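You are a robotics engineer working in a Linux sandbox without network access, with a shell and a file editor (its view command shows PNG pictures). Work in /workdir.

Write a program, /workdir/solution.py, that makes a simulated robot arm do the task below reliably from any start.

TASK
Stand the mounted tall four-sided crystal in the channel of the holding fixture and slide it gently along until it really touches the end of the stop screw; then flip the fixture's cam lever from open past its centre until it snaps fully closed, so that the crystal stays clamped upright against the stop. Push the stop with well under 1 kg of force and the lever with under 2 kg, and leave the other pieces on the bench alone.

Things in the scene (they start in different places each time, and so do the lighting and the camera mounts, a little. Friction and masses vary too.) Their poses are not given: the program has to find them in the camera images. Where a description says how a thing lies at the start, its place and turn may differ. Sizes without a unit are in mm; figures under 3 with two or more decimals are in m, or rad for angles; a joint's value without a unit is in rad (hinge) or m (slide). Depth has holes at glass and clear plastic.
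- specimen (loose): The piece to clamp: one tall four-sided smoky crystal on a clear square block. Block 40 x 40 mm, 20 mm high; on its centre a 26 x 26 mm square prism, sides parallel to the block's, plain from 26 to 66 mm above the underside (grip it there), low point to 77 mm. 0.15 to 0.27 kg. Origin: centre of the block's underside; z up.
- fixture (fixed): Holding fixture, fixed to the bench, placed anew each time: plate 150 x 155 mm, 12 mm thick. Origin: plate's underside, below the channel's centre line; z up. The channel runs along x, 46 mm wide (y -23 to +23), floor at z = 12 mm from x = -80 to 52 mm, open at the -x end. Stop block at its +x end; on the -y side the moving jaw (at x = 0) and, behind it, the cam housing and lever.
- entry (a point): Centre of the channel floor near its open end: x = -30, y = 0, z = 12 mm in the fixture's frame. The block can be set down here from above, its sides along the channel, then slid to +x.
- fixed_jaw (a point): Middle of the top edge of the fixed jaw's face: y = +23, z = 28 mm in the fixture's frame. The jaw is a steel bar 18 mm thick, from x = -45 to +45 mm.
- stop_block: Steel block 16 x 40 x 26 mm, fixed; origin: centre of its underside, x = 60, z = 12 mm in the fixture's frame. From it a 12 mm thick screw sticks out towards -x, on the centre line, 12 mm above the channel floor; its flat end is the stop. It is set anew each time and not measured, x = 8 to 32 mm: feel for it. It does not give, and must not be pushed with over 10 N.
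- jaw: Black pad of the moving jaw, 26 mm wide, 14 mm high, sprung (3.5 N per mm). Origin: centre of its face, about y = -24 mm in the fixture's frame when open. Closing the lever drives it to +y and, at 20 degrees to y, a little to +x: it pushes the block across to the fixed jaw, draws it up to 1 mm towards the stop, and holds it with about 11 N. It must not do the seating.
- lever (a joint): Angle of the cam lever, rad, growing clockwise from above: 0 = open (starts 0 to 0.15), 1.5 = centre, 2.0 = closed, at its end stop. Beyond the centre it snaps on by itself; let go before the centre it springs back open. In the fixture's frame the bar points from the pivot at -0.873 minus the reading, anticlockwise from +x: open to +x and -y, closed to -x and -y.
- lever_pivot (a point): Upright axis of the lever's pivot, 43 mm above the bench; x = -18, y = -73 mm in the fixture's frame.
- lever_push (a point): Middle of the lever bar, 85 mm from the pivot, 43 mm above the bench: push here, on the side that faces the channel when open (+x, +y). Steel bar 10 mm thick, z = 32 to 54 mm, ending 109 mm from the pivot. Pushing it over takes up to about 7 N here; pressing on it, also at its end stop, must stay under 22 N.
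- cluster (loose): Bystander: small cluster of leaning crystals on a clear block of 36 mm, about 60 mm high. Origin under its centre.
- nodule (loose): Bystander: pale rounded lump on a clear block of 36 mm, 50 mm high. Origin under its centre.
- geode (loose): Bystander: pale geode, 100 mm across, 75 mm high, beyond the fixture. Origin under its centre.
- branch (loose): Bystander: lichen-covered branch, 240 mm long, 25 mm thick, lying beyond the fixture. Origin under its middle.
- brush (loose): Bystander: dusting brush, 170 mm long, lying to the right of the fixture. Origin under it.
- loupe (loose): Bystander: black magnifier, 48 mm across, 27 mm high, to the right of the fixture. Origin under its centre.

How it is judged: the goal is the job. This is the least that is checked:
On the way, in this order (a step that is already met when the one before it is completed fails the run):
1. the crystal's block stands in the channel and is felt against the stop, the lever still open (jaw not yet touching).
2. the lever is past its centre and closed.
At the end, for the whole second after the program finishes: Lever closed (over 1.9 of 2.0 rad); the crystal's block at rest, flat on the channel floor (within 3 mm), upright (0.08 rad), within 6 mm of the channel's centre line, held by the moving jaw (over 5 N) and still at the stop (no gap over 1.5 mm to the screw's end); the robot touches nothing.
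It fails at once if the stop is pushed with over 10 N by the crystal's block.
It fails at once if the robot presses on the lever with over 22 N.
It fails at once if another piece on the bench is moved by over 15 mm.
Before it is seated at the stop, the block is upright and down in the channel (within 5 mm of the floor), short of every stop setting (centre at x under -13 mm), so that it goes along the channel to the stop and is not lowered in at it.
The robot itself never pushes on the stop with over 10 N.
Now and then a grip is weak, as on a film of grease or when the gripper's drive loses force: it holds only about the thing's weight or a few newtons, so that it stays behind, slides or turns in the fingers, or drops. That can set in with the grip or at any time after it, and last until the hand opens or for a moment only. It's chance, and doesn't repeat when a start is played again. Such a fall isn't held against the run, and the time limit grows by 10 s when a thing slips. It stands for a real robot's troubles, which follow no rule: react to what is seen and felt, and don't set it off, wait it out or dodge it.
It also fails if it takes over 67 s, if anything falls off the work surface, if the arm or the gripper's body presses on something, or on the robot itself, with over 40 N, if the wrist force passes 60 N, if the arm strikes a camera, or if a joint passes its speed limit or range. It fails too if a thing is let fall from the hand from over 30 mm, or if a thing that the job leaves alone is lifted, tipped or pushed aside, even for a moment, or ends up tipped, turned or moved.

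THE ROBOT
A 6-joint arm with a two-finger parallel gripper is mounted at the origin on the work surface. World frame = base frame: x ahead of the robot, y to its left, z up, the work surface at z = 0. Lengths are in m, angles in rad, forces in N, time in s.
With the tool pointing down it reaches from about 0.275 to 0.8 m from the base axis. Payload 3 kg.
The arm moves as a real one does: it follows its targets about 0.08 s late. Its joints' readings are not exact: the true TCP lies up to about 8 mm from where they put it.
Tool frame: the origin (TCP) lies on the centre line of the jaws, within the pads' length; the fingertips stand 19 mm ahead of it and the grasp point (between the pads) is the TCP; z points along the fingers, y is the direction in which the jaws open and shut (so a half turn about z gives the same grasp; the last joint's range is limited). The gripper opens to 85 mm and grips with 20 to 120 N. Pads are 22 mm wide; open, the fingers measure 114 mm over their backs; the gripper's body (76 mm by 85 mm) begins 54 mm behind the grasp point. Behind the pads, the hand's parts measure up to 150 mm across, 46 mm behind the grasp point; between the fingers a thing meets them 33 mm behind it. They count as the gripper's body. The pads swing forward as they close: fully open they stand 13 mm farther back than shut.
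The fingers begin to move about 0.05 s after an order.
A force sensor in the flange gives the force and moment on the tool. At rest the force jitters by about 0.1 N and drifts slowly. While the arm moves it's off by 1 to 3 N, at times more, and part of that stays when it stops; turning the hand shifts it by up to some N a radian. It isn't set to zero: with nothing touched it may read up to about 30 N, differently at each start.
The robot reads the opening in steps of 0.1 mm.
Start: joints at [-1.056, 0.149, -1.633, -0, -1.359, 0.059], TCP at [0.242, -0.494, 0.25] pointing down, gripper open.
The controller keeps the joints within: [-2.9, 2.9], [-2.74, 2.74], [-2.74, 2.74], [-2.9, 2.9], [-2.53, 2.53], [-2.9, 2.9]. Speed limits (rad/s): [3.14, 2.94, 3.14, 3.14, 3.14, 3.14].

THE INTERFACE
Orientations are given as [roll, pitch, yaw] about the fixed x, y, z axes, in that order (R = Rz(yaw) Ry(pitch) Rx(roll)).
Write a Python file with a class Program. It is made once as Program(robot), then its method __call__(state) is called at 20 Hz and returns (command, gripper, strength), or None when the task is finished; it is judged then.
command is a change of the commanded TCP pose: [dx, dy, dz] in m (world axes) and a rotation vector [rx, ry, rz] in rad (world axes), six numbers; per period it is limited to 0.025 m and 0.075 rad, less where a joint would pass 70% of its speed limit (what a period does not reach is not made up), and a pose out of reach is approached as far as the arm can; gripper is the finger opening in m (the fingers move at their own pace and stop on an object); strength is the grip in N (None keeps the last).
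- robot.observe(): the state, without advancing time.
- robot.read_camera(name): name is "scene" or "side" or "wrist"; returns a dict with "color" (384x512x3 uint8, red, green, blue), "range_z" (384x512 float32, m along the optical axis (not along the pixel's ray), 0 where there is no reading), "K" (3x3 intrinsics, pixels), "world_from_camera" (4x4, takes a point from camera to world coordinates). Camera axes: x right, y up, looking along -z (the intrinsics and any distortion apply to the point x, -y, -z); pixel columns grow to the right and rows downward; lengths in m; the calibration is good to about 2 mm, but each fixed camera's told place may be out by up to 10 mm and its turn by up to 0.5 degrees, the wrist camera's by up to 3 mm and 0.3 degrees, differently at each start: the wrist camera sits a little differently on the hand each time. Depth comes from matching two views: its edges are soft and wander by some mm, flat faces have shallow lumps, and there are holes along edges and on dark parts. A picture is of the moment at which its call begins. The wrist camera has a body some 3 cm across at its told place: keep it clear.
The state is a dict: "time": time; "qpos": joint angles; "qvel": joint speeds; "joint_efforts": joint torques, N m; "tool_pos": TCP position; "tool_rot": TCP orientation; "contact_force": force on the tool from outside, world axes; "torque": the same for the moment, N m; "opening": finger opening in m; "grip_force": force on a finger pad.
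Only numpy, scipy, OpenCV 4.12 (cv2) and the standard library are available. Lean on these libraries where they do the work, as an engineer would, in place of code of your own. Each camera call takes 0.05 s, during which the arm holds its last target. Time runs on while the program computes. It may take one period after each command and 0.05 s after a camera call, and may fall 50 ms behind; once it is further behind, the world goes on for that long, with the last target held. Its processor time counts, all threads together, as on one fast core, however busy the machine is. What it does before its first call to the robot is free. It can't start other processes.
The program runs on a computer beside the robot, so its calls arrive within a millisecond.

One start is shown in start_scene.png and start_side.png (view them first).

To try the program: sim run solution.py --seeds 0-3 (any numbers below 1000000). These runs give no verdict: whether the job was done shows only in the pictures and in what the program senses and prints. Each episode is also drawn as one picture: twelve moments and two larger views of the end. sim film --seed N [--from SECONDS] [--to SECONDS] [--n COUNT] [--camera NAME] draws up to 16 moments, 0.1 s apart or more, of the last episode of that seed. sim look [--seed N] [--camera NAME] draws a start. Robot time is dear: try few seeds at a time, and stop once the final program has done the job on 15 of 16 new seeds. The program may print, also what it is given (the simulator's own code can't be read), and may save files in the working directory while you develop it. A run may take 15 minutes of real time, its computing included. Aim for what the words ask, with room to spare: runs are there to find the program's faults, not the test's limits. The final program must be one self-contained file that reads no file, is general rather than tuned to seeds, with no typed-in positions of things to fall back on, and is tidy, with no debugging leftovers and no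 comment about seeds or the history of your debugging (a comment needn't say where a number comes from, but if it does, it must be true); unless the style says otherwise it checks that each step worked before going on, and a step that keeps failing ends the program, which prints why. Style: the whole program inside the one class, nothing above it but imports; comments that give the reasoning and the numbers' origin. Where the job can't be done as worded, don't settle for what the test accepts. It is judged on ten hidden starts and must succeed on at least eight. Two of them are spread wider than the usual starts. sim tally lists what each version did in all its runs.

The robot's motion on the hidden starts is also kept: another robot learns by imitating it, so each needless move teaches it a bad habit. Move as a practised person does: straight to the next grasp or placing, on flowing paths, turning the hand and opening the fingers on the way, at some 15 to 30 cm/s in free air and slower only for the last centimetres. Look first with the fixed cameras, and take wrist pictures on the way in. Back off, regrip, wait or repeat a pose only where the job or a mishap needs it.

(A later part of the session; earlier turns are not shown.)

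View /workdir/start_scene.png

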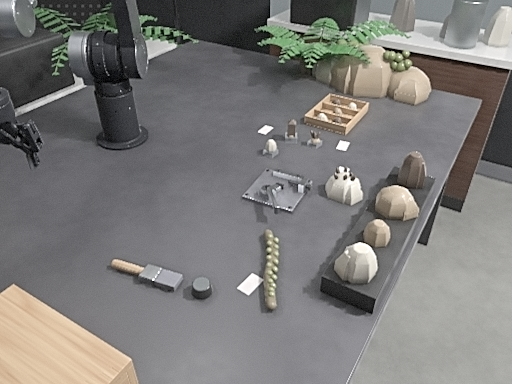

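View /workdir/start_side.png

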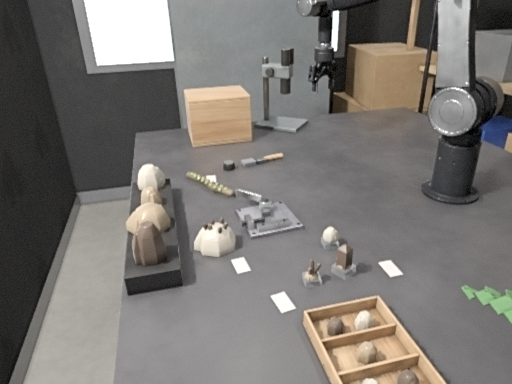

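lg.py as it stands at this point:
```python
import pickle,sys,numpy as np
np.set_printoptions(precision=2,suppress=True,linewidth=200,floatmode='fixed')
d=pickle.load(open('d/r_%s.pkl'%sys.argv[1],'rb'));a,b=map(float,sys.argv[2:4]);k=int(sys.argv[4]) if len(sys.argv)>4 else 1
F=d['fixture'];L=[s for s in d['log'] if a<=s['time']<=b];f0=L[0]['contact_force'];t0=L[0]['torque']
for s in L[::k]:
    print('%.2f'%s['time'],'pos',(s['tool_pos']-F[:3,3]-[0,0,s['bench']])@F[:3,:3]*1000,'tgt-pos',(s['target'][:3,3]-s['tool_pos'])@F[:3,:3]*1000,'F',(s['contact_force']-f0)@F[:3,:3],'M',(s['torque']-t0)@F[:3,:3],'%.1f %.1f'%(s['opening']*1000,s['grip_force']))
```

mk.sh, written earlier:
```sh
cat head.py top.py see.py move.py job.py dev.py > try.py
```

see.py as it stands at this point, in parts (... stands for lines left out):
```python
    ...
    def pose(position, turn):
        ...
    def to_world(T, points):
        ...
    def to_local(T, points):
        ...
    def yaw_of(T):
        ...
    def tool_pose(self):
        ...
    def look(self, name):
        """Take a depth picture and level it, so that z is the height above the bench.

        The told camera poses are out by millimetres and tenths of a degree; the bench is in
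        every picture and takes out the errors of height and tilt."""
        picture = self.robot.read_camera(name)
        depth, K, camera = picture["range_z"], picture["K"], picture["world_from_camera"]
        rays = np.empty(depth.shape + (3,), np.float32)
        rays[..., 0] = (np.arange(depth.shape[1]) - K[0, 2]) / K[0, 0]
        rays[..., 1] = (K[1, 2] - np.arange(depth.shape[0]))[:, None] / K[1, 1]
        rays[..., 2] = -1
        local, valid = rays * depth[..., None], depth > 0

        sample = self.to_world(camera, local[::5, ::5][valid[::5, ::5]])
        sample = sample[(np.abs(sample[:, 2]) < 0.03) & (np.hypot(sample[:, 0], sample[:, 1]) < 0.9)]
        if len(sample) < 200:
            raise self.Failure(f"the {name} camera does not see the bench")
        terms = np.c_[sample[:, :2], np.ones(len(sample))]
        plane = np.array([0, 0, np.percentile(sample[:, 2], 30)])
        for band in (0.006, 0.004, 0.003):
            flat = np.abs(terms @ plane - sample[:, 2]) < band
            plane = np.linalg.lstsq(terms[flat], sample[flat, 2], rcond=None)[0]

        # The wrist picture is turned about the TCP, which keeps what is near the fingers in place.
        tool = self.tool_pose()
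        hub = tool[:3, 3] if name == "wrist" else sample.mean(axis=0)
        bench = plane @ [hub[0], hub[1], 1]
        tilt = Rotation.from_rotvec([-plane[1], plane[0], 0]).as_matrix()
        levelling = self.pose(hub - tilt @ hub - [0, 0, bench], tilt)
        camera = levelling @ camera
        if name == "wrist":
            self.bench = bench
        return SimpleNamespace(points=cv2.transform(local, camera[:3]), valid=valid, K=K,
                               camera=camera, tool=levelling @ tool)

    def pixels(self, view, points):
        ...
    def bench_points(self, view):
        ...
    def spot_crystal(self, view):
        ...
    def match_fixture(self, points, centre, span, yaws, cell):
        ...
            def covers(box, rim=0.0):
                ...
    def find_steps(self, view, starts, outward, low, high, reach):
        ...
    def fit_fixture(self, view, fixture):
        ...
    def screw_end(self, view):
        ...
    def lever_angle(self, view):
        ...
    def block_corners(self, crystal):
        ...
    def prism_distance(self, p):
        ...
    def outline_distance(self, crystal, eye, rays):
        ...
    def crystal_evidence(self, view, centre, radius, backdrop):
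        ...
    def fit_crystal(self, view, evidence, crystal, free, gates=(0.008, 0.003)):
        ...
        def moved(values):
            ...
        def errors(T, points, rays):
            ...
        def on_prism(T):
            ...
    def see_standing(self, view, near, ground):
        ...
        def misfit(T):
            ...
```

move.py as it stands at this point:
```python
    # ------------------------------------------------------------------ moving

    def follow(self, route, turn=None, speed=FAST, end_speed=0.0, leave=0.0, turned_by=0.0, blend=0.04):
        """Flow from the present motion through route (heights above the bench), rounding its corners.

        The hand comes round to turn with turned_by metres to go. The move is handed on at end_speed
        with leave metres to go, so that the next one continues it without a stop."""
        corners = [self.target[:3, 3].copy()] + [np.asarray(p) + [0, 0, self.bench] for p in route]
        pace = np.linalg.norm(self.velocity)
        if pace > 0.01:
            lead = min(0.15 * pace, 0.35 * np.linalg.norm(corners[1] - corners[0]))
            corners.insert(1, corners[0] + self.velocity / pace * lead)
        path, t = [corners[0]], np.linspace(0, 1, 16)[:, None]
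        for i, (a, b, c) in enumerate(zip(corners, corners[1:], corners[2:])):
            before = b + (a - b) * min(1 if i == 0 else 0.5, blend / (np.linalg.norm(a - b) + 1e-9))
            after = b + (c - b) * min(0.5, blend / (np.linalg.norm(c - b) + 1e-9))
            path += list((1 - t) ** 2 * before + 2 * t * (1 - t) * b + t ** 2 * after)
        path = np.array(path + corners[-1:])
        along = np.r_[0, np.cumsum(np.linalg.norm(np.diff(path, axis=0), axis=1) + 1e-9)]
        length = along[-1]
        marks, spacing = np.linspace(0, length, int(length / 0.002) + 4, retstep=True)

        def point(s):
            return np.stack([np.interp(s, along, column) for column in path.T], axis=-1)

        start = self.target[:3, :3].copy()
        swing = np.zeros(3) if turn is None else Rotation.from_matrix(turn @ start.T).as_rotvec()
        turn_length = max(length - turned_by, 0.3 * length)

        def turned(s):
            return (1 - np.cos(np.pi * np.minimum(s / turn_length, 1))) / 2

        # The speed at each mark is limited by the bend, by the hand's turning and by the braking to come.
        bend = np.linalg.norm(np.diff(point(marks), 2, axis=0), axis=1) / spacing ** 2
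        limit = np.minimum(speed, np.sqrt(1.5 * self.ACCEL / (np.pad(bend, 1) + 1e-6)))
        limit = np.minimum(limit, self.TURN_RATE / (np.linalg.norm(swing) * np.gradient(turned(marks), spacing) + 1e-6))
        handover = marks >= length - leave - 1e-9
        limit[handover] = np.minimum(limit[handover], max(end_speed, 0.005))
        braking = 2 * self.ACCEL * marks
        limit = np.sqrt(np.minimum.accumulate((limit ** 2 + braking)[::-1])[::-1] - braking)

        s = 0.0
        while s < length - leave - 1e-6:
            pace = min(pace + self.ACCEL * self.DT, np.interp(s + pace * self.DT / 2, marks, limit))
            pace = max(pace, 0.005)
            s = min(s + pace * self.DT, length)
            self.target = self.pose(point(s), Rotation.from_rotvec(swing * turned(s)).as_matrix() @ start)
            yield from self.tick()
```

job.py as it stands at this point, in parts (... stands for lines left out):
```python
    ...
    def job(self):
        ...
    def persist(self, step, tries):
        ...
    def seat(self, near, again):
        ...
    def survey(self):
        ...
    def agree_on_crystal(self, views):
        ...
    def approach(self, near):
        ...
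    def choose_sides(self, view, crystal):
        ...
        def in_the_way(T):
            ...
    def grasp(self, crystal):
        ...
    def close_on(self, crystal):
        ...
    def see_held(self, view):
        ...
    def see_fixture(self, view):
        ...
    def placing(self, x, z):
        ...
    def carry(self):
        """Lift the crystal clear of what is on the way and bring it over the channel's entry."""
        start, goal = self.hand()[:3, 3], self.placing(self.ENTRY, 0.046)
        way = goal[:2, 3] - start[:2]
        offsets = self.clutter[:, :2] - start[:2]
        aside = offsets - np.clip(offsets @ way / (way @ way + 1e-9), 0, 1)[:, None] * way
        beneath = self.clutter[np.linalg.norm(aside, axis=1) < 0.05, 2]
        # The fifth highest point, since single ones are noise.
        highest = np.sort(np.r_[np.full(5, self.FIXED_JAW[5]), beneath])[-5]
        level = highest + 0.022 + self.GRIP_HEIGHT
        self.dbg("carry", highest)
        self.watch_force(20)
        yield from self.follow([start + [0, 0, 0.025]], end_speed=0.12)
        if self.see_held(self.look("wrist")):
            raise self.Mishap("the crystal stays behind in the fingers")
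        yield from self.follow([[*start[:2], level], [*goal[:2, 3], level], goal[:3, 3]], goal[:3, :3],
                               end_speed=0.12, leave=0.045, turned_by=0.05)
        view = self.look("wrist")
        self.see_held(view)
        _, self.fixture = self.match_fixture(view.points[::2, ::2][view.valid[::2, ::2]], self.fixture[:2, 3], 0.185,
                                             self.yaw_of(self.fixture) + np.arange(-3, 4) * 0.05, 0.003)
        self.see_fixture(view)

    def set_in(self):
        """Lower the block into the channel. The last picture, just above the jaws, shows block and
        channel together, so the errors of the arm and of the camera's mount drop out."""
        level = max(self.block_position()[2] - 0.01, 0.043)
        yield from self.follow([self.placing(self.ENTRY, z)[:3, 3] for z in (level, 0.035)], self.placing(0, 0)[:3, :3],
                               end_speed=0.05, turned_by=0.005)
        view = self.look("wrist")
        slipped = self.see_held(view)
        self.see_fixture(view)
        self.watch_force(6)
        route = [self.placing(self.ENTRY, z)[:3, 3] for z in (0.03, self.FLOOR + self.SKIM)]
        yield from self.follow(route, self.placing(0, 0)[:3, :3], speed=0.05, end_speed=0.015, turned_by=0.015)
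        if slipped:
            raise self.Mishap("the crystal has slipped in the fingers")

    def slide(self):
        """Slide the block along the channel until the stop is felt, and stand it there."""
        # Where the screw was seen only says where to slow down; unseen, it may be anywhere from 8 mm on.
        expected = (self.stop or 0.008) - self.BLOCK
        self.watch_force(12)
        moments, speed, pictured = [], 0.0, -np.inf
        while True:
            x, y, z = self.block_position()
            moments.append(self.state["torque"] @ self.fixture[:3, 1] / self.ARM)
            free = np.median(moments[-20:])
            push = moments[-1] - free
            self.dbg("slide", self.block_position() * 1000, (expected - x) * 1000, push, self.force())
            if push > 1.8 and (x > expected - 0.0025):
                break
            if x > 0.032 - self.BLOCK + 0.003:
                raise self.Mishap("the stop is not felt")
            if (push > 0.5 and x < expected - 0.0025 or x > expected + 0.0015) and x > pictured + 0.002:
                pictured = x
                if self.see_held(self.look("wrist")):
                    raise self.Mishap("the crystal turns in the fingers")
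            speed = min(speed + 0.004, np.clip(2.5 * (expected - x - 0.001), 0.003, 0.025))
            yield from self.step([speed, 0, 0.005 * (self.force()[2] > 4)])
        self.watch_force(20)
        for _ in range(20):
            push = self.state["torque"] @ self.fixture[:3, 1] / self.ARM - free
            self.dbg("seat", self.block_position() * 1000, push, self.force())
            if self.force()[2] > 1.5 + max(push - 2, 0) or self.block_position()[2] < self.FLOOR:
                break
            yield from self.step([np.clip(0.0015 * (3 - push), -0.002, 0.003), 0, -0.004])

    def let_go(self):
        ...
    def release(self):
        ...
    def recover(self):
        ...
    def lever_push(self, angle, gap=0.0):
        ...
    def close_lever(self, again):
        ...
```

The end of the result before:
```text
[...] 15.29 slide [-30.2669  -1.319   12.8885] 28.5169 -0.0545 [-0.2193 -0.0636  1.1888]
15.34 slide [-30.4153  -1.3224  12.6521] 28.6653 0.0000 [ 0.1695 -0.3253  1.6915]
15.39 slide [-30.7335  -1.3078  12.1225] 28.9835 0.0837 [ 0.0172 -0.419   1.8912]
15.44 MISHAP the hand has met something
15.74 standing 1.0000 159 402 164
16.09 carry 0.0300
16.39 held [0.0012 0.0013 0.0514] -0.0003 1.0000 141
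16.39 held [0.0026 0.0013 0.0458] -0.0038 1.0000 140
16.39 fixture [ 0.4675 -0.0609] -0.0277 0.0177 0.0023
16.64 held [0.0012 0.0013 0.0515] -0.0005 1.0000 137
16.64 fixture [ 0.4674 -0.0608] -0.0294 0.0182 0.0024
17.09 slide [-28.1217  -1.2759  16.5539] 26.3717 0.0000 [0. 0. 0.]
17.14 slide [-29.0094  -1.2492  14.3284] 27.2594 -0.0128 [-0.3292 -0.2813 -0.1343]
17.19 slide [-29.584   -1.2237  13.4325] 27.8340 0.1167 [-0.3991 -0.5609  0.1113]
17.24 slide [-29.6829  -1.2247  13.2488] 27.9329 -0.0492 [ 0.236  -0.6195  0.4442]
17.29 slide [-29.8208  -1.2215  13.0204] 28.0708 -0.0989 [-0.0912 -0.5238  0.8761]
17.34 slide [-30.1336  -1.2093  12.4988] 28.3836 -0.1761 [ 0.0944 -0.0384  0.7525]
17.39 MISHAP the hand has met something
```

```bash
cd /workdir; cat > kin.py <<'E'
import pickle,glob,numpy as np,sys
from scipy.optimize import least_squares
from scipy.spatial.transform import Rotation as R
np.set_printoptions(precision=2,suppress=True,linewidth=200,floatmode='fixed')
def fk(q,p):
    q=np.atleast_2d(q);n=len(q);r=R.from_euler('z',q[:,0]);P=r.apply(np.tile([p[0],p[1],p[2]],(n,1)))
    r=r*R.from_euler('y',q[:,1]);P+=r.apply([p[3],0,p[4]])
    r=r*R.from_euler('y',-q[:,2]);P+=r.apply([p[5],0,p[6]])
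    r=r*R.from_euler('z',q[:,3])*R.from_euler('y',-q[:,4]);P+=r.apply([p[7],0,p[8]])
    return P,r*R.from_euler('z',q[:,5])
if __name__=='__main__':
    L=[s for f in glob.glob('d/r_*.pkl') for s in pickle.load(open(f,'rb'))['log']]
    q=np.array([s['qpos'] for s in L]);X=np.array([s['tool_pos'] for s in L]);Rr=R.from_euler('xyz',[s['tool_rot'] for s in L])
    r=least_squares(lambda p:np.r_[(fk(q,p)[0]-X).ravel(),p[[0,3,5,7]]*1e-3],[0,0,.3,0,.4,0,.4,0,.3]);p=r.x;print((p*1000),np.abs(r.fun).max())
    D=(fk(q,p)[1].inv()*Rr);print(D[0].as_matrix(),D[300].as_matrix());D=D[0]
    d=pickle.load(open('d/r_%s.pkl'%sys.argv[1],'rb'))
    for s in d['log']:
        if float(sys.argv[2])<s['time']<float(sys.argv[3]):
            T=s['target']
            def e(x):
                a,b=fk(x,p);return np.r_[a[0]-T[:3,3],(R.from_matrix(T[:3,:3])*(b[0]*D).inv()).as_rotvec()]
            t=least_squares(e,s['qpos']).x
            print('%.2f'%s['time'],'tq',t[[0,1,2,4]]*1000,'err',(t-s['qpos'])[[0,1,2,4]]*1000,'qv',s['qvel'][[0,1,2,4]]*1000,'eff',s['joint_efforts'][[0,1,2,4]])
E
python3 kin.py 324 4.0 8.0
```

```text
[ -0.63 -32.36 283.41   0.03 376.82  -0.01 504.17  -0.72 300.03] 0.00013406412602243178
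[[-1.00 -0.00  0.00]
 [ 0.00 -1.00  0.00]
 [ 0.00  0.00  1.00]] [[-1.00 -0.00 -0.00]
 [ 0.00 -1.00  0.00]
 [-0.00  0.00  1.00]]
4.04 tq [  180.79   512.82 -1585.40 -1043.37] err [ 0.78 -0.09  0.79 -0.40] qv [-0.47  1.09 -1.40  0.80] eff [ 11.81 -21.77   8.36   2.19]
4.09 tq [  180.79   512.82 -1585.40 -1043.37] err [ 0.77 -0.07  0.77 -0.39] qv [-0.36  0.23 -0.60 -0.26] eff [ 11.99 -23.36   8.41   2.16]
4.14 tq [  180.79   512.82 -1585.40 -1043.37] err [ 0.69 -0.08  0.75 -0.39] qv [ 0.39 -3.64  5.07  5.29] eff [ 11.28 -24.75   8.55   2.18]
4.19 tq [  180.74   510.44 -1584.77 -1046.38] err [ 0.59 -2.45  1.37 -3.41] qv [ 2.40  1.30  0.82 -0.74] eff [ 11.94 -26.06   8.60   2.13]
4.24 tq [  180.66   505.71 -1583.48 -1052.40] err [ 0.47 -7.16  2.65 -9.43] qv [ 3.02  0.51 -0.92  1.57] eff [ 11.99 -33.83   9.38   1.61]
4.29 tq [  180.53   498.71 -1581.43 -1061.46] err [  0.34 -14.17   4.72 -18.51] qv [-1.39 -0.82 -0.82 -0.32] eff [ 11.89 -55.40  11.93  -0.43]
4.34 tq [  180.35   489.54 -1578.46 -1073.60] err [  0.16 -22.83   7.80 -30.32] qv [  0.75 -34.93   1.79 -40.87] eff [ 11.68 -77.70  16.58  -3.89]
4.39 tq [  180.18   480.60 -1575.24 -1085.75] err [  0.01 -28.16  11.00 -36.45] qv [   0.96 -113.72    0.95 -202.97] eff [ 11.24 -85.07  24.09  -4.35]
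4.44 tq [  180.17   480.41 -1575.17 -1086.01] err [ -0.01 -20.73  11.08 -23.86] qv [   0.05 -188.57   -0.10 -290.19] eff [ 10.81 -79.87  34.06  -3.11]
4.49 tq [  180.07   477.95 -1574.34 -1089.31] err [ -0.11 -13.08  10.78 -12.96] qv [  -0.33 -201.31   45.85 -241.93] eff [ 10.58 -54.64  33.86  -0.90]
4.59 tq [  179.68   473.05 -1573.01 -1095.53] err [ -0.52  -5.60   6.73 -10.83] qv [ -1.10 -48.61  41.13  -0.77] eff [ 10.27 -46.15  27.35  -2.03]
4.64 tq [  178.29   465.08 -1572.27 -1104.25] err [ -1.89 -11.86   5.83 -18.98] qv [ -0.21 -30.01  24.82 -42.27] eff [  9.32 -62.28  29.67  -3.54]
4.69 tq [  174.53   453.07 -1574.45 -1114.08] err [ -5.65 -21.62   2.46 -24.18] qv [  -0.86  -66.49   23.70 -138.60] eff [  6.19 -75.21  31.38  -3.47]
4.74 tq [  168.61   440.17 -1580.48 -1120.96] err [-11.57 -29.58  -4.52 -22.52] qv [   1.27 -138.07   11.48 -193.45] eff [ -2.72 -84.37  30.11  -2.97]
4.79 tq [  160.82   426.92 -1589.90 -1124.80] err [-19.33 -33.93 -14.04 -16.37] qv [  -5.55 -218.36    0.82 -200.00] eff [-16.97 -84.12  22.38  -2.28]
4.84 tq [  150.71   412.66 -1603.07 -1125.89] err [-27.41 -35.73 -27.23  -8.72] qv [ -77.81 -275.81   -5.20 -140.44] eff [-21.47 -76.04   3.96  -1.67]
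4.89 tq [  137.71   397.06 -1620.52 -1124.06] err [-34.66 -36.70 -41.91  -1.74] qv [-150.04 -306.02 -119.40  -65.42] eff [-22.01 -67.31  -6.16  -1.95]
4.94 tq [  121.94   380.64 -1641.56 -1119.48] err [-41.22 -37.58 -53.35   4.74] qv [-216.97 -316.25 -265.73  -13.62] eff [-22.43 -64.20  -6.88  -2.09]
4.99 tq [  103.39   362.62 -1665.02 -1114.07] err [-47.28 -39.71 -60.46  10.25] qv [-279.23 -321.56 -379.44   -1.73] eff [-21.38 -64.42  -2.43  -1.25]
5.04 tq [   83.83   344.69 -1688.13 -1108.93] err [-51.74 -41.39 -62.86  15.39] qv [-325.61 -330.55 -441.45   -0.18] eff [-21.35 -67.57   1.22   1.15]
5.09 tq [   63.75   327.35 -1710.25 -1104.19] err [-54.40 -41.77 -61.92  19.77] qv [-368.27 -348.16 -475.76   36.07] eff [-20.48 -68.01   4.20   3.26]
5.14 tq [   43.13   310.60 -1731.40 -1099.83] err [-55.82 -40.83 -59.18  20.32] qv [-395.44 -357.02 -474.69  105.59] eff [-18.94 -64.87   6.94   2.92]
5.19 tq [   21.98   294.46 -1751.58 -1095.83] err [-56.85 -39.19 -56.15  18.70] qv [-407.91 -352.62 -453.81  109.14] eff [-18.08 -61.44   7.92   2.21]
5.24 tq [    0.30   278.95 -1770.78 -1092.18] err [-57.86 -37.31 -53.38  17.40] qv [-416.80 -342.41 -427.41   89.02] eff [-18.00 -59.17   7.83   2.16]
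5.29 tq [  -21.91   264.08 -1789.01 -1088.85] err [-59.01 -35.42 -50.89  16.66] qv [-425.33 -328.22 -403.79   76.56] eff [-18.16 -57.74   7.58   2.32]
5.34 tq [  -44.65   249.88 -1806.25 -1085.83] err [-60.26 -33.57 -48.48  15.96] qv [-434.03 -313.64 -383.22   72.51] eff [-18.37 -56.79   7.48   2.23]
5.39 tq [  -66.76   237.03 -1821.73 -1083.23] err [-60.39 -31.11 -45.27  15.07] qv [-443.05 -299.88 -364.03   65.64] eff [-18.61 -55.94   7.45   2.29]
5.44 tq [  -86.19   226.45 -1834.36 -1081.18] err [-57.40 -27.07 -40.20  13.95] qv [-449.22 -283.81 -341.92   60.24] eff [-17.66 -53.85   8.21   2.26]
5.49 tq [ -102.94   217.87 -1844.55 -1079.58] err [-51.77 -22.01 -33.99  12.78] qv [-438.82 -258.73 -309.52   49.05] eff [-14.73 -49.75   9.75   2.24]
5.54 tq [ -116.86   211.10 -1852.54 -1078.36] err [-44.61 -16.68 -27.70  11.78] qv [-398.16 -222.52 -261.22   41.59] eff [-12.08 -46.12  10.91   2.25]
5.59 tq [ -127.83   206.02 -1858.56 -1077.43] err [-36.90 -11.69 -21.99  10.94] qv [-346.19 -181.50 -208.05   32.76] eff [-10.52 -44.38  11.07   2.32]
5.64 tq [ -142.23   200.81 -1865.29 -1075.90] err [-35.41  -8.89 -19.52  11.00] qv [-288.36 -140.42 -162.44   32.22] eff [ -9.93 -42.70  10.41   2.58]
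5.74 tq [ -160.34   197.90 -1871.03 -1073.04] err [-33.35  -3.20 -14.27   9.73] qv [-123.20  -33.15  -60.03   43.41] eff [-15.71 -44.91   8.13   2.39]
5.79 tq [ -177.65   198.89 -1873.75 -1069.30] err [-42.57  -0.50 -13.50  11.09] qv [-214.25  -38.37  -87.04   55.16] eff [-27.32 -51.91   3.64   2.35]
5.84 tq [ -191.01   202.17 -1875.02 -1064.72] err [-42.37   4.89  -9.65  12.66] qv [-316.18  -36.04 -107.38   62.77] eff [-23.14 -43.96   7.46   2.35]
5.89 tq [ -199.78   206.73 -1876.80 -1058.37] err [-34.38  10.43  -6.62  15.77] qv [-337.27    2.25  -77.91   67.75] eff [-14.58 -36.74  10.73   2.54]
5.94 tq [ -203.76   212.39 -1879.24 -1050.26] err [-22.37  16.07  -6.01  19.93] qv [-291.97    0.82  -45.36   95.50] eff [ -8.72 -12.38   9.97   2.98]
5.99 tq [ -204.07   220.16 -1882.74 -1038.99] err [-10.06  23.58  -7.74  25.17] qv [-207.24   23.90  -29.34  145.72] eff [-4.83 11.20  7.18  3.04]
6.04 tq [ -204.07   224.52 -1884.61 -1032.75] err [-2.12 25.10 -7.94 23.14] qv [-109.27   92.48  -38.94  186.67] eff [-3.63 18.12  4.37  3.00]
6.09 tq [ -204.07   225.52 -1885.03 -1031.34] err [ 1.19 19.75 -5.79 14.36] qv [-29.94 150.13 -62.71 206.92] eff [-6.44  8.31  5.34  2.32]
6.14 tq [ -204.06   229.43 -1885.99 -1026.50] err [ 1.67 15.88 -3.61 10.15] qv [  3.40 146.31 -59.62 139.75] eff [-8.85 -9.40  9.04  1.30]
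6.24 tq [ -204.05   233.85 -1886.43 -1021.72] err [ 1.68 11.02 -0.74  9.95] qv [-0.31 46.47 -8.42  8.31] eff [-6.38 -7.71  9.32  2.64]
6.29 tq [ -204.04   237.79 -1887.50 -1016.75] err [ 1.67 12.60 -1.64 13.09] qv [ 0.38 53.18 -1.00 73.49] eff [-5.65  2.85  7.24  3.18]
6.34 tq [ -204.04   241.59 -1888.75 -1011.70] err [ 1.69 13.10 -2.77 13.23] qv [ -0.39  77.31  -5.38 114.36] eff [-5.00  3.03  6.07  2.59]
6.39 tq [ -204.04   245.35 -1890.04 -1006.64] err [ 1.68 12.64 -3.54 12.52] qv [ -1.01  89.14 -16.83 110.43] eff [-4.43 -0.16  5.68  2.19]
6.44 tq [ -204.04   249.11 -1891.35 -1001.58] err [ 1.67 11.91 -3.68 12.37] qv [  0.06  88.99 -26.95  97.67] eff [-3.82 -2.36  6.24  2.28]
6.49 tq [ -204.04   252.90 -1892.62  -996.52] err [ 1.69 11.29 -3.45 12.55] qv [ -0.35  86.62 -30.06  97.07] eff [-3.27 -3.17  6.82  2.44]
6.54 tq [ -204.04   256.71 -1893.87  -991.46] err [ 1.67 10.90 -3.13 12.63] qv [  0.28  82.00 -31.60 101.93] eff [-2.72 -3.24  7.14  2.37]
6.59 tq [ -204.04   259.53 -1894.75  -987.76] err [ 1.67  9.73 -2.56 11.21] qv [ -0.24  78.96 -26.81 101.35] eff [-2.15 -3.00  7.09  2.40]
6.64 tq [ -204.04   260.17 -1894.95  -986.92] err [ 1.68  6.49 -1.45  6.97] qv [  0.71  75.17 -24.46  99.77] eff [-1.54 -4.68  7.21  2.29]
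6.69 tq [ -203.98   260.62 -1894.39  -987.03] err [1.74 3.50 0.22 2.47] qv [ -0.92  59.47 -18.84  71.02] eff [-0.96 -9.58  7.88  1.87]
6.74 tq [ -203.86   261.54 -1893.26  -987.24] err [ 1.85  2.20  2.01 -0.06] qv [ 0.28 29.36 -7.01 24.34] eff [ -0.25 -11.20   8.69   1.79]
6.79 tq [ -203.69   262.91 -1891.58  -987.56] err [ 2.04  2.68  3.74 -0.74] qv [-0.14 10.18 -0.86  0.21] eff [ 0.68 -7.50 10.27  1.98]
6.84 tq [ -203.45   264.73 -1889.32  -987.98] err [ 2.27  4.20  6.00 -1.16] qv [ 0.65  5.70  0.06 -1.35] eff [ 1.75 -3.21 14.38  1.80]
6.89 tq [ -203.16   267.02 -1886.50  -988.52] err [ 2.58  5.99  8.82 -1.71] qv [-0.84 15.58  1.32 -1.39] eff [ 2.98 -0.85 20.33  1.61]
6.94 tq [ -205.65   261.84 -1895.07  -986.96] err [-0.00 -0.00 -0.06  0.06] qv [  0.85  15.30  20.14 -10.22] eff [ 4.52  3.99 26.33  1.33]
6.99 tq [ -205.65   261.84 -1895.07  -986.96] err [ 0.00 -0.78 -1.13  0.60] qv [-0.02  3.63  1.51 -2.17] eff [ 0.55 -4.61 18.47  1.35]
7.04 tq [ -205.65   261.84 -1895.07  -986.96] err [ 0.04 -0.91 -1.11 -0.19] qv [ 1.25 -0.65 -8.33 -6.20] eff [ -3.37 -18.35   7.28   1.81]
7.09 tq [ -205.65   261.84 -1895.07  -986.96] err [ 0.05 -0.94 -1.08 -0.19] qv [-0.12  1.24 -2.40 -1.39] eff [ -2.36 -18.03   7.42   1.79]
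7.14 tq [ -205.65   261.84 -1895.07  -986.96] err [ 0.05 -0.96 -1.06 -0.18] qv [-0.49  1.47 -1.99 -1.95] eff [ -1.89 -18.68   7.51   1.82]
7.19 tq [ -205.65   261.84 -1895.07  -986.96] err [ 0.07 -0.97 -1.04 -0.17] qv [-1.44  1.82  0.02 -1.04] eff [ -1.87 -20.22   7.18   1.73]
7.24 tq [ -207.43   263.63 -1892.20  -986.19] err [-1.71  0.82  1.81  0.63] qv [-0.66 -0.17 -1.06 -0.27] eff [ -1.99 -22.08   6.73   1.74]
7.34 tq [ -207.68   263.90 -1891.77  -986.10] err [-1.95  1.07  2.23  0.70] qv [ 0.47  0.65 -0.77  1.16] eff [ -5.35 -21.21   8.94   1.83]
7.39 tq [ -208.13   264.56 -1890.79  -986.24] err [-2.40  1.72  3.22  0.55] qv [ 0.32 -0.50 -0.63 -0.53] eff [ -8.89 -16.97  13.27   2.10]
7.44 tq [ -208.13   264.56 -1890.79  -986.24] err [-2.42  1.74  3.23  0.57] qv [ 0.19  0.85  0.60 -1.42] eff [-10.18 -15.90  15.45   2.22]
7.49 tq [ -208.13   264.56 -1890.79  -986.24] err [-2.41  1.73  3.23  0.56] qv [ 0.32  0.59 -0.34  0.33] eff [-11.48 -14.83  17.67   2.24]
7.54 tq [ -208.13   264.56 -1890.79  -986.24] err [-2.41  1.73  3.22  0.56] qv [0.41 0.07 0.17 2.48] eff [-12.35 -15.14  18.85   2.32]
7.59 tq [ -208.13   264.56 -1890.79  -986.24] err [-2.40  1.73  3.23  0.56] qv [ 0.44  0.09 -0.29  0.13] eff [-13.52 -15.05  20.18   2.37]
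7.64 tq [ -208.13   264.56 -1890.79  -986.24] err [-2.44  1.79  3.15  0.46] qv [ 0.67 12.65  0.07 -6.46] eff [-14.81 -14.66  21.59   2.37]
7.69 tq [ -207.96   261.61 -1890.28  -989.70] err [-2.24 -1.14  3.68 -3.16] qv [-4.00 -0.04  0.87 -0.13] eff [-14.86 -14.20  22.98   2.34]
7.74 tq [ -207.62   255.77 -1889.19  -996.63] err [ -1.65  -6.97   4.75 -10.08] qv [-2.21  0.35  0.42 -1.64] eff [-14.44 -22.20  23.61   1.73]
7.79 tq [ -207.09   247.12 -1887.43 -1007.04] err [ -1.13 -15.62   6.51 -20.49] qv [ 1.12  0.54 -0.20  0.24] eff [-14.12 -46.10  25.57  -0.54]
7.84 tq [ -206.40   235.78 -1884.85 -1020.96] err [ -0.18 -26.33   9.25 -34.12] qv [  4.23 -41.72   3.67 -42.32] eff [-11.88 -69.50  29.47  -4.01]
7.89 tq [ -205.71   224.71 -1882.01 -1034.88] err [  0.61 -33.26  11.81 -41.27] qv [   0.41 -132.92   18.97 -230.42] eff [-10.99 -80.14  34.55  -4.60]
7.94 tq [ -205.69   224.44 -1881.94 -1035.22] err [  0.64 -24.62   9.99 -26.86] qv [   2.16 -221.64   57.84 -333.87] eff [-10.17 -74.96  34.76  -3.11]
7.99 tq [ -204.35   226.13 -1882.77 -1036.89] err [  1.94 -10.87   5.56 -12.45] qv [   0.69 -241.24   81.92 -272.50] eff [ -9.84 -43.62  29.97  -0.81]
```

```bash
cd /workdir; python3 - <<'E'
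def rep(f,a,b):
    s=open(f).read();assert s.count(a)==1,(f,a,s.count(a));open(f,'w').write(s.replace(a,b))
rep('see.py','        picture = self.robot.read_camera(name)\n','        self.state = self.robot.observe()\n        picture = self.robot.read_camera(name)\n')
rep('move.py','''            s = min(s + pace * self.DT, length)
''','''            if end_speed and s > 0 and s + pace * self.DT > length:
                return
            s = min(s + pace * self.DT, length)
''')
rep('job.py','self.placing(self.ENTRY, 0.046)','self.placing(self.ENTRY - 0.018, 0.046)')
rep('job.py','''        yield from self.follow([self.placing(self.ENTRY, z)[:3, 3] for z in (level, 0.035)], self.placing(0, 0)[:3, :3],
                               end_speed=0.05, turned_by=0.005)''','''        route = [self.placing(self.ENTRY + x, z)[:3, 3] for x, z in ((-0.02, level), (-0.012, 0.034))]
        yield from self.follow(route, self.placing(0, 0)[:3, :3], end_speed=0.05, turned_by=0.005)''')
rep('job.py','''        route = [self.placing(self.ENTRY, z)[:3, 3] for z in (0.03, self.FLOOR + self.SKIM)]
        yield from self.follow(route, self.placing(0, 0)[:3, :3], speed=0.05, end_speed=0.015, turned_by=0.015)''','''        level = self.FLOOR + self.SKIM
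        route = [self.placing(self.ENTRY + x, z)[:3, 3] for x, z in ((-0.009, 0.029), (0, level + 0.001), (0.008, level))]
        yield from self.follow(route, self.placing(0, 0)[:3, :3], speed=0.045, end_speed=0.025, leave=0.001, turned_by=0.02)''')
rep('job.py','moments, speed, pictured = [], 0.0, -np.inf','moments, pictured = [], -np.inf')
rep('job.py','''            speed = min(speed + 0.004, np.clip(2.5 * (expected - x - 0.001), 0.003, 0.025))
            yield from self.step([speed, 0, 0.005 * (self.force()[2] > 4)])''','''            speed = np.clip(2.2 * (expected - x - 0.0007), 0.003, 0.025)
            trim = np.clip(1.5 * np.array([-y, self.FLOOR + self.SKIM - z]), -0.0015, 0.0015) * (len(moments) > 3)
            yield from self.step([speed, *trim])''')
rep('job.py','np.clip(0.0015 * (3 - push), -0.002, 0.003), 0, -0.004','np.clip(0.0015 * (3.5 - push), -0.002, 0.004), 0, -0.003')
rep('job.py','tries=6','tries=2')
E
sh mk.sh; rm d/r_*; sim run try.py --seeds 2-3; cat d/r_*.txt | cut -c1-130
```

```text
seed 2: ran (10.82 s, 0.12 s of it while the program computed)
  peaks (forces smoothed over 0.04 s; joint_speed as a share of its limit): {'wrist_N': 4.96, 'joint_speed': 0.19}
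  printed:
    4.4 s: the crystal stays behind in the fingers.
    9.5 s: the crystal turns in the fingers.
    Stopped: the crystal turns in the fingers, and 2 tries have not done it.
    id 324
seed 3: ran (15.88 s, 0.13 s of it while the program computed)
  peaks (forces smoothed over 0.04 s; joint_speed as a share of its limit): {'wrist_N': 9.35, 'joint_speed': 0.22}
  printed:
    end 1.956699869326287 [0.0039 0.0024 0.012 ] 0.002749999999999999
    id 3821
seed 2 drawn, picture: /workdir/pics/film_17_2.png
seed 3 drawn, picture: /workdir/pics/film_17_3.png
2 run
0.05 spots [(np.float64(0.7858072156491487), array([0.6156, 0.0815], dtype=float32)), (np.float64(0.819042387354465), array([0.631
0.05 survey 0.5133 [0.6234 0.0905]
2.77 standing 0.9982 125 593 125
2.77 sides 0 0
3.22 standing 0.9950 133 432 133
4.12 carry 0.0365
4.37 held [0.0033 0.0018 0.0589] -0.0110 1.0000 149
4.37 MISHAP the crystal stays behind in the fingers
4.72 standing 1.0000 156 450 156
5.47 carry 0.0365
5.72 held [-0.0006  0.0018  0.0532] 0.0047 1.0000 142
6.92 held [-0.0006  0.0018  0.0532] 0.0064 1.0000 143
6.92 fixture [ 0.5306 -0.1399] -0.0488 0.0225 0.0048
7.37 held [-0.0005  0.0018  0.0532] 0.0053 1.0000 145
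7.37 fixture [ 0.5312 -0.1403] -0.0495 0.0227 0.0047
8.17 slide [-25.0393  -1.0858  13.6356] 27.7893 0.0000 [0. 0. 0.]
8.22 slide [-22.7068  -0.9457  13.4175] 25.4568 -0.0523 [-0.261   0.5206  0.0679]
8.27 slide [-20.7557  -0.8633  13.4004] 23.5057 -0.0308 [-0.6301  0.6945 -0.051 ]
8.32 slide [-19.1965  -0.7967  13.4467] 21.9465 0.0234 [-0.0306  0.6539 -0.1131]
8.37 slide [-17.7608  -0.7691  13.5461] 20.5108 0.0597 [-0.4934  0.7239  0.2464]
8.42 slide [-16.321   -0.7271  13.6286] 19.0710 0.0514 [0.2906 0.3624 0.0321]
8.47 slide [-14.8487  -0.5289  13.6395] 17.5987 0.0290 [0.6474 0.2182 0.1308]
8.52 slide [-13.3426  -0.2284  13.5944] 16.0926 0.0051 [-0.1303  0.2501  0.1444]
8.57 slide [-12.1263  -0.1334  13.548 ] 14.8763 -0.1137 [-0.0763  0.2287 -0.1907]
8.62 slide [-11.3689  -0.0233  13.468 ] 14.1189 -0.0080 [-0.5814  0.037  -0.2547]
8.67 slide [-10.4886   0.042   13.3893] 13.2386 0.0103 [-0.1018  0.5014  0.2203]
8.72 slide [-9.4081  0.0752 13.3086] 12.1581 -0.0251 [-0.1786  0.3932 -0.3215]
8.77 slide [-8.2622  0.0889 13.2435] 11.0122 -0.0230 [-0.3646  0.2564 -0.4584]
8.82 slide [-7.1131  0.0852 13.2198] 9.8631 0.0065 [0.3181 0.0418 0.1145]
8.87 slide [-5.9938  0.0984 13.1971] 8.7438 -0.0096 [0.0478 0.782  0.7624]
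8.92 slide [-4.9732  0.086  13.1644] 7.7232 -0.0138 [ 0.0613  0.3979 -0.0795]
8.97 slide [-4.0853  0.0945 13.124 ] 6.8353 0.0111 [-0.0167  0.6873 -0.3258]
9.02 slide [-3.3169  0.094  13.0933] 6.0669 -0.0195 [-0.3675  0.4673  0.2852]
9.07 slide [-2.6287  0.0985 13.0992] 5.3787 0.2193 [-0.2259  0.7609  1.8255]
9.12 slide [-2.091   0.1202 13.1809] 4.8410 0.7783 [-1.0433  1.2551  2.9695]
9.12 held [-0.0009  0.0018  0.054 ] 0.0091 1.0000 113
9.22 slide [-1.6534  0.1672 11.9907] 4.4034 0.8598 [-1.2715  1.0727  2.6265]
9.27 slide [-1.4254  0.1736 11.9784] 4.1754 0.9069 [-1.3092  0.9593  2.8325]
9.32 slide [-1.1409  0.1718 11.9891] 3.8909 0.8669 [-1.5573  0.9257  2.4649]
9.37 slide [-0.7609  0.1628 12.043 ] 3.5109 0.8238 [-1.4015  1.5714  2.487 ]
9.42 slide [-0.3939  0.1593 12.0832] 3.1439 0.7822 [-1.6219  1.3108  2.4684]
9.47 slide [-0.0379  0.1494 12.1367] 2.7879 0.8151 [-1.2756  1.5668  2.6132]
9.47 held [-0.0036  0.0017  0.0537] 0.0368 1.0000 109
9.47 MISHAP the crystal turns in the fingers
0.05 spots [(np.float64(0.14715268555565258), array([0.5339, 0.2977], dtype=float32)), (np.float64(1.1186516546941065), array([0.5
0.05 survey 0.6430 [0.5321 0.2865]
3.28 standing 1.0000 128 464 187
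3.28 sides 2 0
3.78 standing 1.0000 130 435 213
4.73 carry 0.0452
4.98 held [0.0007 0.001  0.0517] 0.0061 1.0000 145
6.33 held [0.0008 0.001  0.0515] 0.0039 1.0000 70
6.33 fixture [ 0.5218 -0.0073] -0.1566 0.0227 0.0057
6.83 held [0.0007 0.001  0.0517] 0.0058 0.9973 147
6.83 fixture [ 0.5227 -0.0072] -0.1556 0.0227 0.0057
7.58 slide [-25.8211  -0.5152  13.4277] 28.5711 0.0000 [0. 0. 0.]
7.63 slide [-23.4507  -0.4595  13.2163] 26.2007 -0.0385 [ 0.1816  0.767  -0.1112]
7.68 slide [-21.3664  -0.3887  13.2292] 24.1164 -0.0377 [-0.4629  0.7232  0.5304]
7.73 slide [-19.7181  -0.338   13.3226] 22.4681 0.0105 [0.0688 0.1366 0.3256]
7.78 slide [-18.3004  -0.2946  13.433 ] 21.0504 0.0965 [-0.4716  0.2032 -0.1666]
7.83 slide [-16.8907  -0.2259  13.5465] 19.6407 0.0157 [ 0.0026  0.2417 -0.0856]
7.88 slide [-15.4686  -0.1571  13.6141] 18.2186 0.0631 [-0.1519  0.2562  0.4682]
7.93 slide [-14.0129  -0.0768  13.6451] 16.7629 -0.0004 [-0.3411  0.5128  0.5916]
7.98 slide [-12.5675  -0.0159  13.6137] 15.3175 0.0556 [-0.7213  0.5011  0.0949]
8.03 slide [-11.1345   0.0313  13.556 ] 13.8845 0.0069 [-0.3216  0.1469  0.442 ]
8.08 slide [-10.0197   0.0068  13.4934] 12.7697 -0.0200 [-0.0512  0.3573  0.1519]
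8.13 slide [-9.2603 -0.0988 13.41  ] 12.0103 0.0957 [-0.6672 -0.2139  0.1181]
8.18 slide [-8.307  -0.1721 13.3466] 11.0570 0.0927 [-0.2108 -0.2521 -0.0958]
8.23 slide [-7.1944 -0.1922 13.282 ] 9.9444 -0.0044 [-0.4286  0.5658 -0.0807]
8.28 slide [-6.0477 -0.2022 13.257 ] 8.7977 -0.0395 [-0.2325  0.8382  0.2496]
8.33 slide [-5.0387 -0.2106 13.217 ] 7.7887 -0.0067 [ 0.1344  0.2397 -0.0384]
8.38 slide [-4.151  -0.2225 13.1903] 6.9010 -0.0255 [-0.2861  0.0865  0.4563]
8.43 slide [-3.4088 -0.2253 13.1452] 6.1588 -0.0181 [-0.0992  0.1881  0.2458]
8.48 slide [-2.7508 -0.2164 13.125 ] 5.5008 -0.0233 [-0.3451  0.4891 -0.0936]
8.53 slide [-2.1619 -0.2082 13.1197] 4.9119 0.0840 [-0.3101  0.409  -0.2506]
8.58 slide [-1.643  -0.2058 13.1142] 4.3930 0.0437 [-0.1565  0.7163 -0.2642]
8.63 slide [-1.1777 -0.1909 13.1192] 3.9277 -0.0064 [-0.3999  0.9545 -0.5455]
8.68 slide [-0.7581 -0.181  13.1315] 3.5081 0.0337 [-0.3687  0.9722 -0.024 ]
8.73 slide [-0.3918 -0.1531 13.1267] 3.1418 0.0143 [-0.5258  0.8218 -0.1836]
8.78 slide [-0.075  -0.1495 13.1321] 2.8250 0.0013 [-0.5397  0.9604  0.1208]
8.83 slide [ 0.2044 -0.1375 13.1191] 2.5456 -0.0212 [-0.6008  0.69    0.3137]
8.88 slide [ 0.4449 -0.128  13.1137] 2.3051 0.0540 [-0.5503  0.4629 -0.1534]
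8.93 slide [ 0.6523 -0.1175 13.1009] 2.0977 0.0553 [-0.3458  0.8553 -0.0034]
8.98 slide [ 0.832  -0.112  13.0928] 1.9180 -0.0072 [ 0.04    0.6769 -0.0517]
9.03 slide [ 0.9945 -0.0946 13.0855] 1.7555 0.0709 [-0.297   1.0546 -0.3532]
9.08 slide [ 1.1428 -0.0979 13.0818] 1.6072 0.0158 [-0.2873  1.1193 -0.1113]
9.13 slide [ 1.2916 -0.091  13.0772] 1.4584 0.0027 [-0.1613  0.7238 -0.2978]
9.18 slide [ 1.4336 -0.0795 13.0729] 1.3164 0.0558 [-0.4109  0.5957 -0.178 ]
9.23 slide [ 1.5843 -0.0728 13.0738] 1.1657 0.0225 [-0.4669  0.6396 -0.1251]
9.28 slide [ 1.7317 -0.0642 13.0562] 1.0183 0.0069 [-0.4534  0.5239  0.0786]
9.33 slide [ 1.8891 -0.0608 13.0518] 0.8609 0.0072 [-0.6301  0.5534  0.1495]
9.38 slide [ 2.042  -0.0558 13.0476] 0.7080 0.0565 [-0.6136  0.5928 -0.1893]
9.43 slide [ 2.1987 -0.0486 13.0484] 0.5513 0.0463 [-0.7639  0.7878  0.0657]
9.48 slide [ 2.3422 -0.0452 13.0427] 0.4078 0.0010 [-0.7519  0.4492  0.3045]
9.53 slide [ 2.4999 -0.0411 13.0406] 0.2501 -0.0245 [-0.6618  0.657   0.4068]
9.58 slide [ 2.6348 -0.0338 13.0215] 0.1152 -0.0476 [-0.3424  0.6186  0.0789]
9.63 slide [ 2.794  -0.0387 13.0226] -0.0440 -0.0105 [-0.6221  0.6488  0.1703]
9.68 slide [ 2.9448 -0.0302 13.0287] -0.1948 -0.0212 [-0.5228  0.6878  0.0478]
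9.73 slide [ 3.0908 -0.0302 13.0201] -0.3408 0.0028 [-0.3379  0.5019  0.303 ]
9.78 slide [ 3.2511 -0.0282 13.0307] -0.5011 0.0042 [-0.4427  0.6092  0.201 ]
9.83 slide [ 3.283  -0.0307 13.0018] -0.5330 0.9380 [-1.3369  0.6426  0.7851]
9.88 slide [ 3.2937 -0.0579 12.9797] -0.5437 1.3876 [-1.7123  0.588   1.3733]
9.93 slide [ 3.3127 -0.0607 12.9573] -0.5627 2.0495 [-2.5927  0.4527  1.8266]
9.93 seat [ 3.3127 -0.0607 12.9573] 2.0495 [0. 0. 0.]
9.98 seat [ 3.3334 -0.0607 12.9219] 2.9050 [-0.659   0.1572  0.4981]
10.03 seat [ 3.3386 -0.0788 12.8452] 3.6286 [-1.5586  0.6835  0.8186]
10.08 seat [ 3.3375 -0.0842 12.7034] 3.5960 [-1.4765  0.429   0.6366]
10.13 seat [ 3.3441 -0.0879 12.6314] 4.4784 [-2.606   0.8992  5.4042]
10.58 standing 1.0000 125 416 130
10.58 released 0.0030 -0.0003 [ 0.0033 -0.0001  0.0126] 0.0027 -0.0019
14.53 lever 1.9567
14.53 standing 1.0000 103 401 103
14.53 end [0.0039 0.0024 0.012 ]
```

```bash
cd /workdir; python3 lg.py 324 3.8 6.0;  python3 lg.py 324 8.8 9.5
```

```text
3.82 pos [ 73.77 223.39  51.93] tgt-pos [0.63 0.47 0.07] F [0.00 0.00 0.00] M [0.00 0.00 0.00] 52.0 0.0
3.87 pos [ 73.99 223.45  51.75] tgt-pos [0.40 0.41 0.25] F [ 0.33 -0.24  0.48] M [0.00 0.01 0.01] 52.0 0.0
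3.92 pos [ 74.16 223.49  51.76] tgt-pos [0.24 0.37 0.24] F [ 0.06 -0.08  0.03] M [-0.00 -0.01  0.01] 46.1 0.0
3.97 pos [ 74.19 223.48  51.76] tgt-pos [0.20 0.37 0.24] F [ 0.07 -0.33  0.20] M [0.00 0.01 0.01] 38.7 0.0
4.02 pos [ 74.19 223.50  51.76] tgt-pos [0.20 0.36 0.24] F [-0.01 -0.17 -0.19] M [-0.00 -0.01  0.00] 31.2 0.0
4.07 pos [ 74.23 223.48  51.80] tgt-pos [0.17 0.38 0.20] F [-0.14  2.63  6.29] M [0.58 0.15 0.01] 25.6 33.1
4.12 pos [ 74.24 223.49  51.81] tgt-pos [0.14 0.34 1.94] F [0.38 0.76 3.88] M [0.20 0.03 0.00] 25.6 32.6
4.17 pos [ 74.24 223.50  51.81] tgt-pos [0.12 0.28 5.44] F [0.28 0.02 3.14] M [ 0.01 -0.03  0.00] 25.6 32.5
4.22 pos [ 74.23 223.51  51.81] tgt-pos [ 0.10  0.19 10.69] F [0.80 0.26 3.21] M [-0.04 -0.04  0.01] 25.6 32.6
4.27 pos [ 74.16 223.47  51.97] tgt-pos [ 0.13  0.12 17.53] F [ 1.13 -0.15 -3.32] M [ 0.00 -0.02  0.01] 25.6 32.0
4.32 pos [ 73.17 223.24  54.13] tgt-pos [ 1.07  0.25 22.39] F [ 1.12  0.01 -2.40] M [ 0.02 -0.03  0.01] 25.8 10.1
4.37 pos [ 71.07 222.78  58.91] tgt-pos [ 3.18  0.71 17.67] F [-0.21  0.74 -1.99] M [ 0.24  0.02 -0.00] 26.0 5.3
4.47 pos [ 70.88 222.71  72.25] tgt-pos [3.37 0.78 4.33] F [-0.38 -0.13  0.07] M [-0.07  0.01  0.00] 26.0 3.3
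4.52 pos [ 72.79 223.17  75.84] tgt-pos [1.46 0.32 0.74] F [-0.20 -0.11  1.18] M [ 0.01 -0.03 -0.00] 31.9 0.0
4.57 pos [ 73.61 223.36  76.89] tgt-pos [ 0.63  0.13 -0.31] F [0.61 0.03 0.20] M [ 0.01 -0.03  0.00] 39.2 0.0
4.62 pos [ 73.75 223.39  77.00] tgt-pos [ 0.49  0.10 -0.42] F [ 0.51 -0.14 -0.18] M [ 0.01 -0.01 -0.00] 43.8 0.0
4.67 pos [ 73.74 223.40  76.99] tgt-pos [ 0.50  0.09 -0.42] F [ 0.41 -0.14 -0.29] M [ 0.01 -0.01  0.01] 44.0 0.0
4.72 pos [ 73.76 223.39  76.99] tgt-pos [ 0.44 -0.05 -2.17] F [ 0.51 -0.26 -0.26] M [ 0.01 -0.01  0.00] 44.0 0.0
4.82 pos [ 73.99 223.45  77.19] tgt-pos [ 0.12 -0.40 -5.86] F [ 0.69  0.11 -0.28] M [ 0.02 -0.01  0.01] 44.0 0.0
4.87 pos [ 74.13 223.47  77.31] tgt-pos [-0.12 -0.75 -9.96] F [ 0.48 -0.19 -0.25] M [ 0.02 -0.01  0.00] 44.0 0.0
4.92 pos [ 74.18 223.49  77.21] tgt-pos [ -0.28  -1.11 -13.84] F [ 0.34 -0.39  0.42] M [0.01 0.01 0.01] 44.0 0.0
4.97 pos [ 75.13 223.72  75.73] tgt-pos [ -1.34  -1.68 -16.35] F [-0.26 -0.57  0.29] M [0.01 0.02 0.01] 44.0 0.0
5.02 pos [ 76.91 224.13  72.79] tgt-pos [ -3.22  -2.42 -17.39] F [-0.00  0.28 -0.56] M [0.00 0.00 0.00] 44.0 0.0
5.07 pos [ 78.04 224.39  68.73] tgt-pos [ -4.40  -2.86 -15.43] F [ 0.54 -0.37 -0.13] M [ 0.01 -0.03  0.01] 44.0 0.0
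5.12 pos [ 77.56 224.27  63.57] tgt-pos [ -3.94  -2.79 -10.86] F [ 0.48 -0.80 -0.81] M [ 0.02 -0.01  0.01] 44.0 0.0
5.17 pos [ 76.19 223.96  58.63] tgt-pos [-2.58 -2.53 -6.63] F [ 0.28 -0.51 -1.24] M [0.01 0.00 0.01] 44.0 0.0
5.22 pos [ 74.78 223.63  55.26] tgt-pos [-1.18 -2.21 -3.26] F [-0.07 -0.55 -1.33] M [0.01 0.02 0.00] 44.0 0.0
5.27 pos [ 73.97 223.44  53.57] tgt-pos [-0.37 -2.02 -1.57] F [ 0.55 -0.39 -0.67] M [0.01 0.01 0.00] 44.0 0.0
5.32 pos [ 73.77 223.39  53.05] tgt-pos [-0.17 -1.97 -1.05] F [ 0.63  0.09 -0.79] M [0.00 0.00 0.01] 38.1 0.0
5.37 pos [ 73.82 223.41  53.00] tgt-pos [-0.22 -1.98 -1.00] F [ 0.22  0.05 -0.42] M [ 0.00 -0.01  0.01] 30.8 0.0
5.42 pos [ 73.88 223.37  53.04] tgt-pos [-0.28 -1.95 -1.04] F [ 0.99 -0.53  1.88] M [-0.05 -0.08 -0.00] 25.7 26.8
5.47 pos [ 73.88 223.38  53.04] tgt-pos [-0.26 -1.83  0.70] F [ 0.79 -1.56  4.20] M [-0.27 -0.09 -0.01] 25.7 27.3
5.52 pos [ 73.89 223.33  53.03] tgt-pos [-0.23 -1.51  4.21] F [0.27 0.65 4.06] M [ 0.22 -0.01  0.00] 25.7 27.3
5.57 pos [ 73.90 223.24  53.02] tgt-pos [-0.19 -1.03  9.44] F [0.02 3.75 3.48] M [ 0.91  0.10 -0.01] 25.7 27.2
5.62 pos [ 73.87 223.21  53.05] tgt-pos [-0.08 -0.48 16.40] F [ 0.98  1.90 -0.14] M [ 0.40 -0.11 -0.00] 25.7 26.7
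5.67 pos [ 72.73 222.83  54.39] tgt-pos [ 1.14  0.45 22.38] F [ 1.42  0.22 -3.81] M [ 0.07 -0.07  0.01] 25.7 26.4
5.72 pos [ 70.24 222.18  58.24] tgt-pos [ 3.70  1.60 27.64] F [ 1.23 -0.51 -3.30] M [ 0.03 -0.01  0.00] 25.7 26.4
5.82 pos [ 69.34 221.95  70.97] tgt-pos [ 4.62  1.94 22.36] F [ 0.15 -0.43 -3.68] M [0.02 0.03 0.01] 25.7 26.4
5.87 pos [ 70.98 222.35  77.77] tgt-pos [ 2.96  1.44 21.23] F [ 0.31 -1.73 -3.71] M [ 0.04 -0.05  0.01] 25.7 26.4
5.92 pos [ 71.87 222.54  85.98] tgt-pos [ 1.49  0.18 16.80] F [ 0.03 -1.05 -2.84] M [ 0.02 -0.02  0.01] 25.7 26.4
5.97 pos [ 72.55 222.71  94.25] tgt-pos [-1.28 -3.53 11.68] F [-0.32  0.23 -2.09] M [ 0.02 -0.01  0.00] 25.7 26.4
8.82 pos [-7.01  1.89 66.41] tgt-pos [ 2.23  0.14 -0.58] F [0.00 0.00 0.00] M [0.00 0.00 0.00] 25.7 26.4
8.87 pos [-5.88  1.90 66.38] tgt-pos [ 1.98  0.12 -0.57] F [-0.27  0.74  0.65] M [-0.01 -0.00 -0.00] 25.7 26.4
8.92 pos [-4.85  1.88 66.35] tgt-pos [ 1.72  0.13 -0.55] F [-0.26  0.36 -0.19] M [ 0.01 -0.01  0.01] 25.7 26.3
8.97 pos [-3.95  1.89 66.31] tgt-pos [ 1.50  0.12 -0.52] F [-0.33  0.65 -0.44] M [-0.01 -0.00  0.00] 25.7 26.3
9.02 pos [-3.18  1.89 66.28] tgt-pos [ 1.31  0.11 -0.50] F [-0.69  0.43  0.17] M [-0.00 -0.01 -0.01] 25.7 26.3
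9.07 pos [-2.48  1.89 66.29] tgt-pos [ 1.14  0.10 -0.51] F [-0.54  0.72  1.71] M [ 0.05  0.04 -0.01] 25.7 18.6
9.12 pos [-1.93  1.91 65.93] tgt-pos [ 1.04  0.07 -0.61] F [-1.36  1.21  2.86] M [ 0.05  0.15 -0.01] 25.7 17.7
9.22 pos [-1.10  1.90 66.01] tgt-pos [ 0.62  0.07 -0.61] F [-1.59  1.03  2.51] M [ 0.13  0.17 -0.00] 25.7 17.5
9.27 pos [-0.87  1.91 66.00] tgt-pos [ 0.77  0.05 -0.53] F [-1.63  0.92  2.72] M [ 0.11  0.18 -0.01] 25.7 17.5
9.32 pos [-0.59  1.90 66.01] tgt-pos [ 0.84  0.04 -0.46] F [-1.88  0.88  2.35] M [ 0.13  0.17 -0.00] 25.7 17.5
9.37 pos [-0.21  1.89 66.06] tgt-pos [ 0.76  0.04 -0.44] F [-1.72  1.53  2.37] M [0.15 0.17 0.01] 25.7 17.5
9.42 pos [ 0.16  1.89 66.11] tgt-pos [ 0.66  0.03 -0.42] F [-1.94  1.27  2.35] M [0.18 0.16 0.01] 25.7 17.5
9.47 pos [ 0.52  1.88 66.14] tgt-pos [ 0.31  0.04 -0.47] F [-1.59  1.52  2.50] M [ 0.22  0.17 -0.00] 25.7 17.5
```

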